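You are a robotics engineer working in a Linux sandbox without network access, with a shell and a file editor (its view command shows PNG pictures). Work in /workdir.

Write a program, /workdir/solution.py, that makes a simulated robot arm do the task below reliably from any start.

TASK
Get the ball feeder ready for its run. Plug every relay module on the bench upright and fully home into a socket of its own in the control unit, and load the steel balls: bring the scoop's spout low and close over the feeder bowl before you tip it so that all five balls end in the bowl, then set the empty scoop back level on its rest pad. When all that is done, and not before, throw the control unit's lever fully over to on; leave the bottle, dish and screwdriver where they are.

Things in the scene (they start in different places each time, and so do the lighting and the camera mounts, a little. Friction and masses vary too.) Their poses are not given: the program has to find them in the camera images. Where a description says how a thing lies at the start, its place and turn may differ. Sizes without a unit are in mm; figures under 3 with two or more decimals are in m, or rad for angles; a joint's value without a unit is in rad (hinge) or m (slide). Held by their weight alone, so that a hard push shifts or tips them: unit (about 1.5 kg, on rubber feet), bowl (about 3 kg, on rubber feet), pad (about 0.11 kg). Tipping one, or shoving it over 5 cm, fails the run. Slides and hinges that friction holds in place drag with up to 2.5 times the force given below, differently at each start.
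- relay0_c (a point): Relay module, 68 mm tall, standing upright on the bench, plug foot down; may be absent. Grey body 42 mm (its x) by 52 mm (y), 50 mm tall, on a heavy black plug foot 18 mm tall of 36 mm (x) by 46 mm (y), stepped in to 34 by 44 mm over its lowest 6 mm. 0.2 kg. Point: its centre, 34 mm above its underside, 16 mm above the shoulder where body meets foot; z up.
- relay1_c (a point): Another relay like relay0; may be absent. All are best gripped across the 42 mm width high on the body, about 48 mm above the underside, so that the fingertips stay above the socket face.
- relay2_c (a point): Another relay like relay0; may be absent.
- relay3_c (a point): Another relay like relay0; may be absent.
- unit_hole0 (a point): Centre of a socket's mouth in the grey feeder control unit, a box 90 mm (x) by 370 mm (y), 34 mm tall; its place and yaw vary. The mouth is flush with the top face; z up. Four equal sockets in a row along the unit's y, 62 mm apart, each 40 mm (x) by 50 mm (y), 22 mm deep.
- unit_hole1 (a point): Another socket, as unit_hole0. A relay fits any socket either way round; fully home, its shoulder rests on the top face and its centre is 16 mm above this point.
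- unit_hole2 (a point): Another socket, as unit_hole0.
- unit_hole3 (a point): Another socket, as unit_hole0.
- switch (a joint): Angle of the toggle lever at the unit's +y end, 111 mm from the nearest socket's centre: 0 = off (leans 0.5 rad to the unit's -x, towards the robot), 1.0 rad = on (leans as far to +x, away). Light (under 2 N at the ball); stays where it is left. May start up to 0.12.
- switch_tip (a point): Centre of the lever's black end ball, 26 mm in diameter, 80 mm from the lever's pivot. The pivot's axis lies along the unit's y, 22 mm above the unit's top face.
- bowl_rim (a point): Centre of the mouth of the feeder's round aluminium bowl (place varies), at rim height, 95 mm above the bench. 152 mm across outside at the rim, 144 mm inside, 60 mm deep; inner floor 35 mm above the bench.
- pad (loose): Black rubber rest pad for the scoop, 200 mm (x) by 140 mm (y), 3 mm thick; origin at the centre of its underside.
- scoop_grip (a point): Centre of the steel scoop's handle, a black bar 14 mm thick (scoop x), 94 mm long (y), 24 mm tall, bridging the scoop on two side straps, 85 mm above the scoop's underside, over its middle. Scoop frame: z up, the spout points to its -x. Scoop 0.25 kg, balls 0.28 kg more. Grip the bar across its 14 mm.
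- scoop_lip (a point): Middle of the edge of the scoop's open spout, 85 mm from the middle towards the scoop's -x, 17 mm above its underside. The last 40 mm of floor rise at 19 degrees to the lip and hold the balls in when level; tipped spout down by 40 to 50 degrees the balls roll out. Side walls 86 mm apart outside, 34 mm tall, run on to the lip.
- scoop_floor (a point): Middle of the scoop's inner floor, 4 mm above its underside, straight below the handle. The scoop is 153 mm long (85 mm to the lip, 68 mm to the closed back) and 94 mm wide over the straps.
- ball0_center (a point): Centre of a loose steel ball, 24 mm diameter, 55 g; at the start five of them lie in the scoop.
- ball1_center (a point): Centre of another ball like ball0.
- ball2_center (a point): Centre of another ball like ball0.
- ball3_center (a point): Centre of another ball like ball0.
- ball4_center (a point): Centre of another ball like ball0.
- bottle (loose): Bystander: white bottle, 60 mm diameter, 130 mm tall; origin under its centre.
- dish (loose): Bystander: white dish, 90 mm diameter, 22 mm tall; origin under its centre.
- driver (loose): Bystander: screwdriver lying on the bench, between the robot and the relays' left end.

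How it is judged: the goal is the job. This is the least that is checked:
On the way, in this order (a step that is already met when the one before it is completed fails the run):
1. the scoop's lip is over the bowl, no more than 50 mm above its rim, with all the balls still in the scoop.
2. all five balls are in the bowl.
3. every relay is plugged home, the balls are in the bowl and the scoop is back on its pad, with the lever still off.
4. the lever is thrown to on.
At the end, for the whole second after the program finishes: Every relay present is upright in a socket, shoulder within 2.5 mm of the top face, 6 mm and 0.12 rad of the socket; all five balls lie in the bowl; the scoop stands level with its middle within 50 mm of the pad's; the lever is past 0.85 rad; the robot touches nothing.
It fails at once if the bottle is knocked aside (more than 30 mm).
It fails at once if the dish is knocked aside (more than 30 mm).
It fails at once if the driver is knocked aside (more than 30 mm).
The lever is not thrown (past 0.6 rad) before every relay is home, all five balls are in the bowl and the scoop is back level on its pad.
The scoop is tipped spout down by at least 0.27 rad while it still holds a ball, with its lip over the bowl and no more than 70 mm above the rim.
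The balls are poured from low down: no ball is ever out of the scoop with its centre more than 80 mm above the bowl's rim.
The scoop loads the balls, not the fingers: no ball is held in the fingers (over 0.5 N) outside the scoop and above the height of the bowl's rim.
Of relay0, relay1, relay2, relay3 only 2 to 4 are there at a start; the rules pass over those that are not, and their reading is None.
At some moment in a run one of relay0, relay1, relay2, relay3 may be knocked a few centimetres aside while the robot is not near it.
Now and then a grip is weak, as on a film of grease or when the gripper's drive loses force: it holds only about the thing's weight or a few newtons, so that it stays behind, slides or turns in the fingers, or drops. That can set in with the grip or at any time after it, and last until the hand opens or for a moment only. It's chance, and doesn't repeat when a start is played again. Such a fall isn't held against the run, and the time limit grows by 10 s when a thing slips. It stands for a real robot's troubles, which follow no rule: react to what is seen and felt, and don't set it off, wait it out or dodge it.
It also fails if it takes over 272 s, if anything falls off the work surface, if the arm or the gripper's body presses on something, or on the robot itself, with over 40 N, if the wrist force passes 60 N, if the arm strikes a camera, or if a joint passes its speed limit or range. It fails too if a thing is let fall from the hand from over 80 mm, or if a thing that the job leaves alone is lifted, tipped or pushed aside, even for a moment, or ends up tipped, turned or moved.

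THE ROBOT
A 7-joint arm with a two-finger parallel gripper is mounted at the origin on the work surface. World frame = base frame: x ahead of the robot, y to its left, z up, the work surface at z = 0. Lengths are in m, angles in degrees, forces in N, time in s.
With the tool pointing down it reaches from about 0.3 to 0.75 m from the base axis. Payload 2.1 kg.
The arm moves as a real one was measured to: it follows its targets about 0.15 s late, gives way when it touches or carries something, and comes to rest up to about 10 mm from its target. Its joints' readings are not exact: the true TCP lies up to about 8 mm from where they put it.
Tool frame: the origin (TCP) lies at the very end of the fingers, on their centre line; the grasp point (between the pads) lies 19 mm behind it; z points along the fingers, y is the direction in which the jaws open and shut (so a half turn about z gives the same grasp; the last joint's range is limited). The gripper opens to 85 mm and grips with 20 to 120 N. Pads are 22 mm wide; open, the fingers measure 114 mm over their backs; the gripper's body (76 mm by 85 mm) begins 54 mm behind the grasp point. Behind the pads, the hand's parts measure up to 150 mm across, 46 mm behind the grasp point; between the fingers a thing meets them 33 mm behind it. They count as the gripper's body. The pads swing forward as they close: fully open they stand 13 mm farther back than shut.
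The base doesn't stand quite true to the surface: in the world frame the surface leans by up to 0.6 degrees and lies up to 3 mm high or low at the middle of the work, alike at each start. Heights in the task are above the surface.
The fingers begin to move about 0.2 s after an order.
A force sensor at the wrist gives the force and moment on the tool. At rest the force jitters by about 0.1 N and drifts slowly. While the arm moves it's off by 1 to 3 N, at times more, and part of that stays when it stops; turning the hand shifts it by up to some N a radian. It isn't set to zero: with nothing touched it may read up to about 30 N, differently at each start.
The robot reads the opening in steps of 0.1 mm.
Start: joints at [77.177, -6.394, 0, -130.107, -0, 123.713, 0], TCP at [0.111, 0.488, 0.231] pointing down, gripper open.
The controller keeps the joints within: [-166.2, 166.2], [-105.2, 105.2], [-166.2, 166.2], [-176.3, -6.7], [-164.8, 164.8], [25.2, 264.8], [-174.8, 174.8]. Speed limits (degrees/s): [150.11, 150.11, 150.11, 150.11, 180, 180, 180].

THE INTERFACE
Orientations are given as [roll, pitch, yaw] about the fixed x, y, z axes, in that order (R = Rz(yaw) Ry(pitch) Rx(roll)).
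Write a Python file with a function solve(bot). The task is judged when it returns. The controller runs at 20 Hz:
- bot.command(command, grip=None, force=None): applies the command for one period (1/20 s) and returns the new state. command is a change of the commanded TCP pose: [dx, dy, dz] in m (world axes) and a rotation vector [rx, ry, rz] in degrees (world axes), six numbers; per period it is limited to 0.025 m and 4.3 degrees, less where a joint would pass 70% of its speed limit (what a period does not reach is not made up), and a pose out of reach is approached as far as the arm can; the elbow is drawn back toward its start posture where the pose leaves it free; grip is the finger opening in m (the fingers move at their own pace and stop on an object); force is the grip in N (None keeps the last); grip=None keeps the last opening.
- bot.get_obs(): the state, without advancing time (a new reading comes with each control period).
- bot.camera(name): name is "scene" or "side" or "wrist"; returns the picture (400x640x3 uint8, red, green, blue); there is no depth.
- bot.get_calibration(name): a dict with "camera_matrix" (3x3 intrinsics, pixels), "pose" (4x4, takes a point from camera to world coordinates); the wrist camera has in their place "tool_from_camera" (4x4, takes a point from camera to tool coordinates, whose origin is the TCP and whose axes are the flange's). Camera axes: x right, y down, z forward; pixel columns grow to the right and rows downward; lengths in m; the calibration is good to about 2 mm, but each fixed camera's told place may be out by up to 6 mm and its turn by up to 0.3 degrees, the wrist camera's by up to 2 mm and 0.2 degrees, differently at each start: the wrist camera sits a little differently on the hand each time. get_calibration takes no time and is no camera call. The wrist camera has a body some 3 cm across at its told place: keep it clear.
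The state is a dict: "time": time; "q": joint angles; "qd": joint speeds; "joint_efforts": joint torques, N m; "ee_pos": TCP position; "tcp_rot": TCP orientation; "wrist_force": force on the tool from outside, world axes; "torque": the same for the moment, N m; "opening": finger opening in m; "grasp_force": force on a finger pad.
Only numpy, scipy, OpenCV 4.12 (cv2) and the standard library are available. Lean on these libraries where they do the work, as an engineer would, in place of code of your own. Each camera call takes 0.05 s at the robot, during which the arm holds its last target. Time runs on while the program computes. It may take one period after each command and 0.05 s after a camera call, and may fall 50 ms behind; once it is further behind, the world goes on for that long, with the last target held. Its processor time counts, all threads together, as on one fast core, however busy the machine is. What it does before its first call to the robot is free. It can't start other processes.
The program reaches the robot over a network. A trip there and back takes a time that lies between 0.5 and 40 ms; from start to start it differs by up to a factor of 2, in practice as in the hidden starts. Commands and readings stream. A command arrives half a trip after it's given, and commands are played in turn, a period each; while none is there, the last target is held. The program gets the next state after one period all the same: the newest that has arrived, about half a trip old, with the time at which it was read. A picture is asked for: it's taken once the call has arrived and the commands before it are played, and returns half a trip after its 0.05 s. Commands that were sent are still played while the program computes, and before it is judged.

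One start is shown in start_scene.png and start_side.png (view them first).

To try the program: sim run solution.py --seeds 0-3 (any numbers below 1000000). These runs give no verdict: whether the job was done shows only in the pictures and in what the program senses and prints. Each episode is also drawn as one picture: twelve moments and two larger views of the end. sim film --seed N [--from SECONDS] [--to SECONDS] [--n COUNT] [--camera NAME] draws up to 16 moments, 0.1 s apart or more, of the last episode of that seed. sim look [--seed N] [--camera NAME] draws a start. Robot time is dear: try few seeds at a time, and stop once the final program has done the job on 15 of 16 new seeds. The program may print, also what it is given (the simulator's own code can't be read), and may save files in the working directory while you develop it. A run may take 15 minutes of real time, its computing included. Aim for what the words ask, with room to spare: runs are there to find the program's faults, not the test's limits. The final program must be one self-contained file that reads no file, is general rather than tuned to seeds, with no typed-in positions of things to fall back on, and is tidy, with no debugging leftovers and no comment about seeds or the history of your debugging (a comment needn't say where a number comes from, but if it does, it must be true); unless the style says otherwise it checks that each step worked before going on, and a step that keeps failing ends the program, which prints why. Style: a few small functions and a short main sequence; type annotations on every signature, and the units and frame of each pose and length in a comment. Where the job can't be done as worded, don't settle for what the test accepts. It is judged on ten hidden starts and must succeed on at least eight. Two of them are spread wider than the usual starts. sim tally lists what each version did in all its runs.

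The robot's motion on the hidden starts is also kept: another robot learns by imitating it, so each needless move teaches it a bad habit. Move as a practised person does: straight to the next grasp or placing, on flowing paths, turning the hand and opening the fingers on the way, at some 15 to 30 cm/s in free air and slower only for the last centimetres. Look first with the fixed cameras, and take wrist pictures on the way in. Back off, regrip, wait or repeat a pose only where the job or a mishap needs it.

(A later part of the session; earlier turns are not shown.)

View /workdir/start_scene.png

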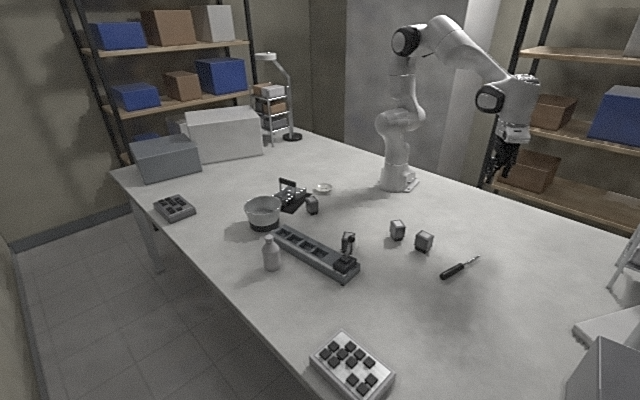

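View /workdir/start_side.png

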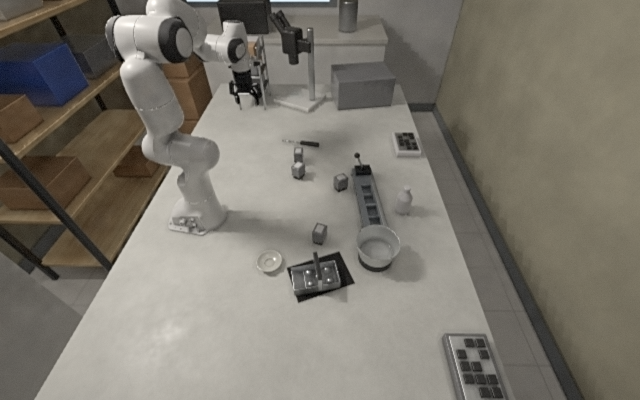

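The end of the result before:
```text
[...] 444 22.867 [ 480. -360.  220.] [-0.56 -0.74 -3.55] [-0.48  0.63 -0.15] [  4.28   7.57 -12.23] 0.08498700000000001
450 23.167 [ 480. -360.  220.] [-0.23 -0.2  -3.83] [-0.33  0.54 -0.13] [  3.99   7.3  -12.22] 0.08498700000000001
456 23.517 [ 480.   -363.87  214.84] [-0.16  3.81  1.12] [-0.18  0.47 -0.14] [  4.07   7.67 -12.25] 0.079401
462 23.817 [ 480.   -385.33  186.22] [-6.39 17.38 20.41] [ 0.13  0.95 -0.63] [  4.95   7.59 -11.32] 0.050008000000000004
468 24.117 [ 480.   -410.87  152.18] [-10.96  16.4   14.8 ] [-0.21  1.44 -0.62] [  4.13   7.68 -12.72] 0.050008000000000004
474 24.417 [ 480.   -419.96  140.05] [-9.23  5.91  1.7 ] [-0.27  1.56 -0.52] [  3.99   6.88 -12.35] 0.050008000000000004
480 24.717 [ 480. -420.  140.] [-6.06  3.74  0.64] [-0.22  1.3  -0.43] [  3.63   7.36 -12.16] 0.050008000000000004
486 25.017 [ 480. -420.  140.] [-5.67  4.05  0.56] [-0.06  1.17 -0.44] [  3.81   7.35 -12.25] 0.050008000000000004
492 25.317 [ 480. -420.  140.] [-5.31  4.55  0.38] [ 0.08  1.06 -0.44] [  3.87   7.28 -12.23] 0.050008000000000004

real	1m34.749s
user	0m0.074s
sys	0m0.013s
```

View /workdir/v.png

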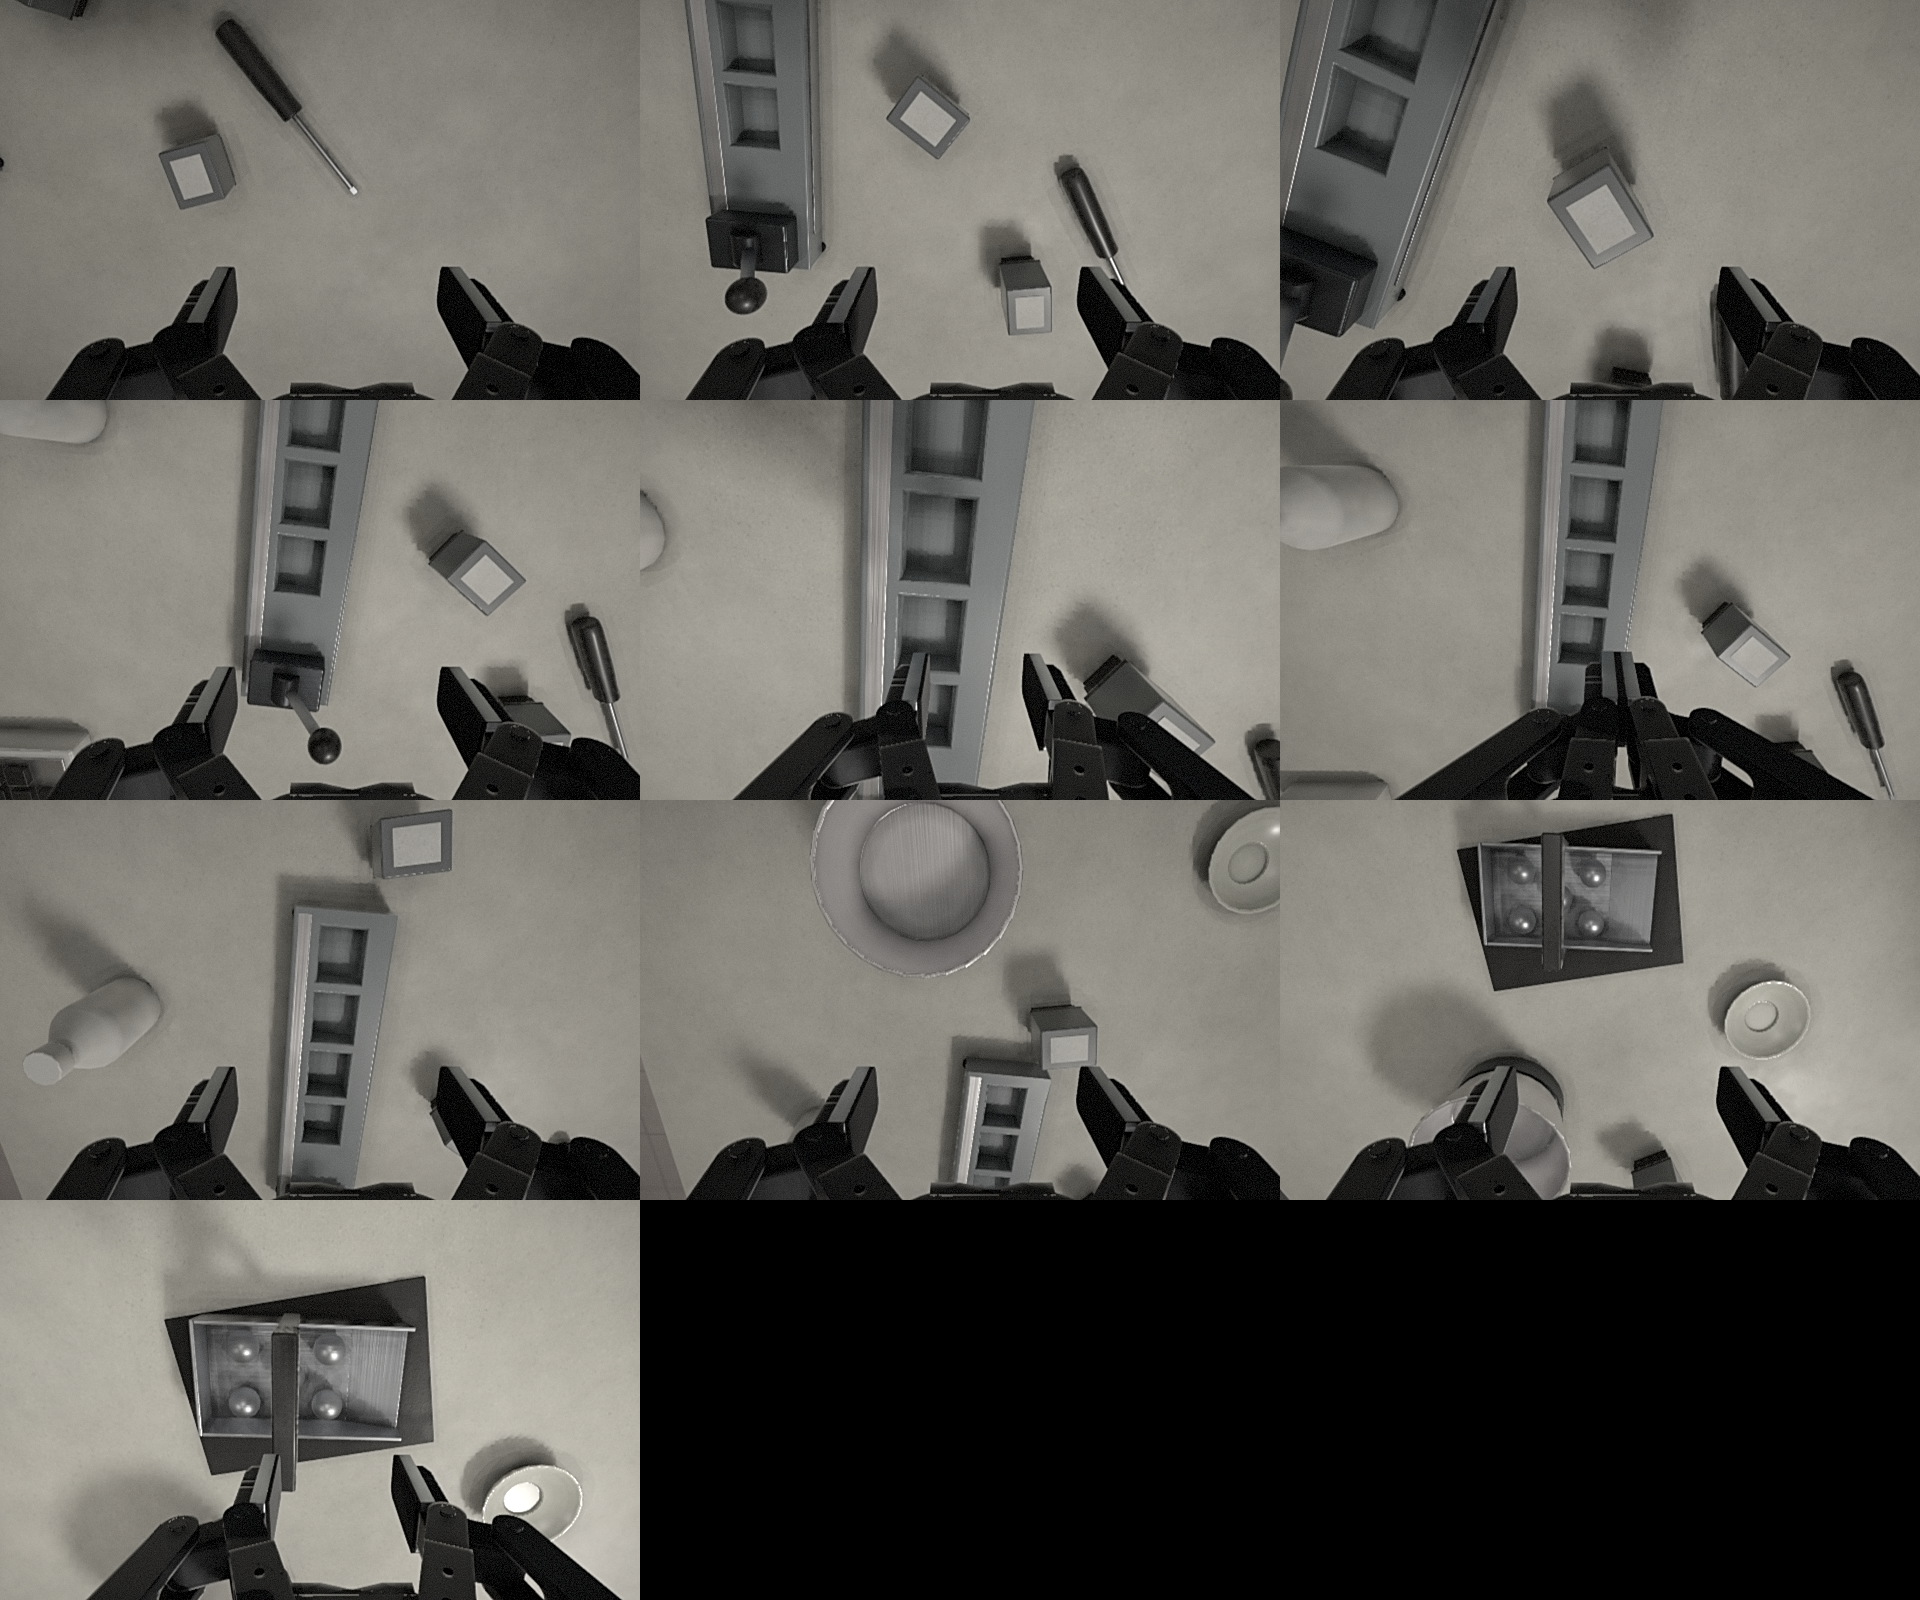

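```bash
cd /workdir; cat > v2.py <<'E'
import numpy as np, cv2, pickle
from scipy.spatial.transform import Rotation as Rot
d=pickle.load(open('data/p1.pkl','rb'))
def cam(i):
    im,a,b,n=d['pics'][i]; T=np.eye(4); T[:3,:3]=Rot.from_euler('xyz',a['tcp_rot'],degrees=True).as_matrix(); T[:3,3]=a['ee_pos']
    return im,d['cal']['camera_matrix'],T@d['cal']['tool_from_camera']
def ortho(i,px,z,yaw,half,n=800):
    im,K,T=cam(i); r=T[:3,:3]@np.linalg.solve(K,[*px,1]); c=T[:3,3]+r*(z-T[2,3])/r[2]; print(c)
    s=np.linspace(-half,half,n); X,Y=np.meshgrid(s,-s); R=Rot.from_euler('z',yaw,degrees=True).as_matrix()
    P=np.stack([X,Y,0*X],-1)@R.T+c; Ti=np.linalg.inv(T); p=(P@Ti[:3,:3].T+Ti[:3,3])@K.T
    o=cv2.remap(im,(p[...,0]/p[...,2]).astype('f4'),(p[...,1]/p[...,2]).astype('f4'),cv2.INTER_CUBIC)
    o=np.clip(o*1.4,0,255).astype('u1')
    for k in range(-20,21):
        u=int(round((k*.01+half)/(2*half)*(n-1)))
        cv2.line(o,(u,0),(u,12 if k%5 else 25),(255,0,0)); cv2.line(o,(0,u),(12 if k%5 else 25,u),(255,0,0))
    return o
t=[ortho(3,(321,218),.068,-35,.05),ortho(5,(300,140),.034,-5,.08),ortho(2,(110,200),.034,-5,.1),ortho(13,(290,180),.037,-19,.1)]
cv2.imwrite('v.png',np.vstack([np.hstack(t[i:i+2]) for i in range(0,4,2)])[...,::-1])
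E
python3 v2.py
```

View /workdir/v.png

```text
[0.4240231  0.19236664 0.068     ]
[0.56299942 0.07063068 0.034     ]
[0.59646351 0.26820435 0.034     ]
[ 0.49515098 -0.43495404  0.037     ]
```

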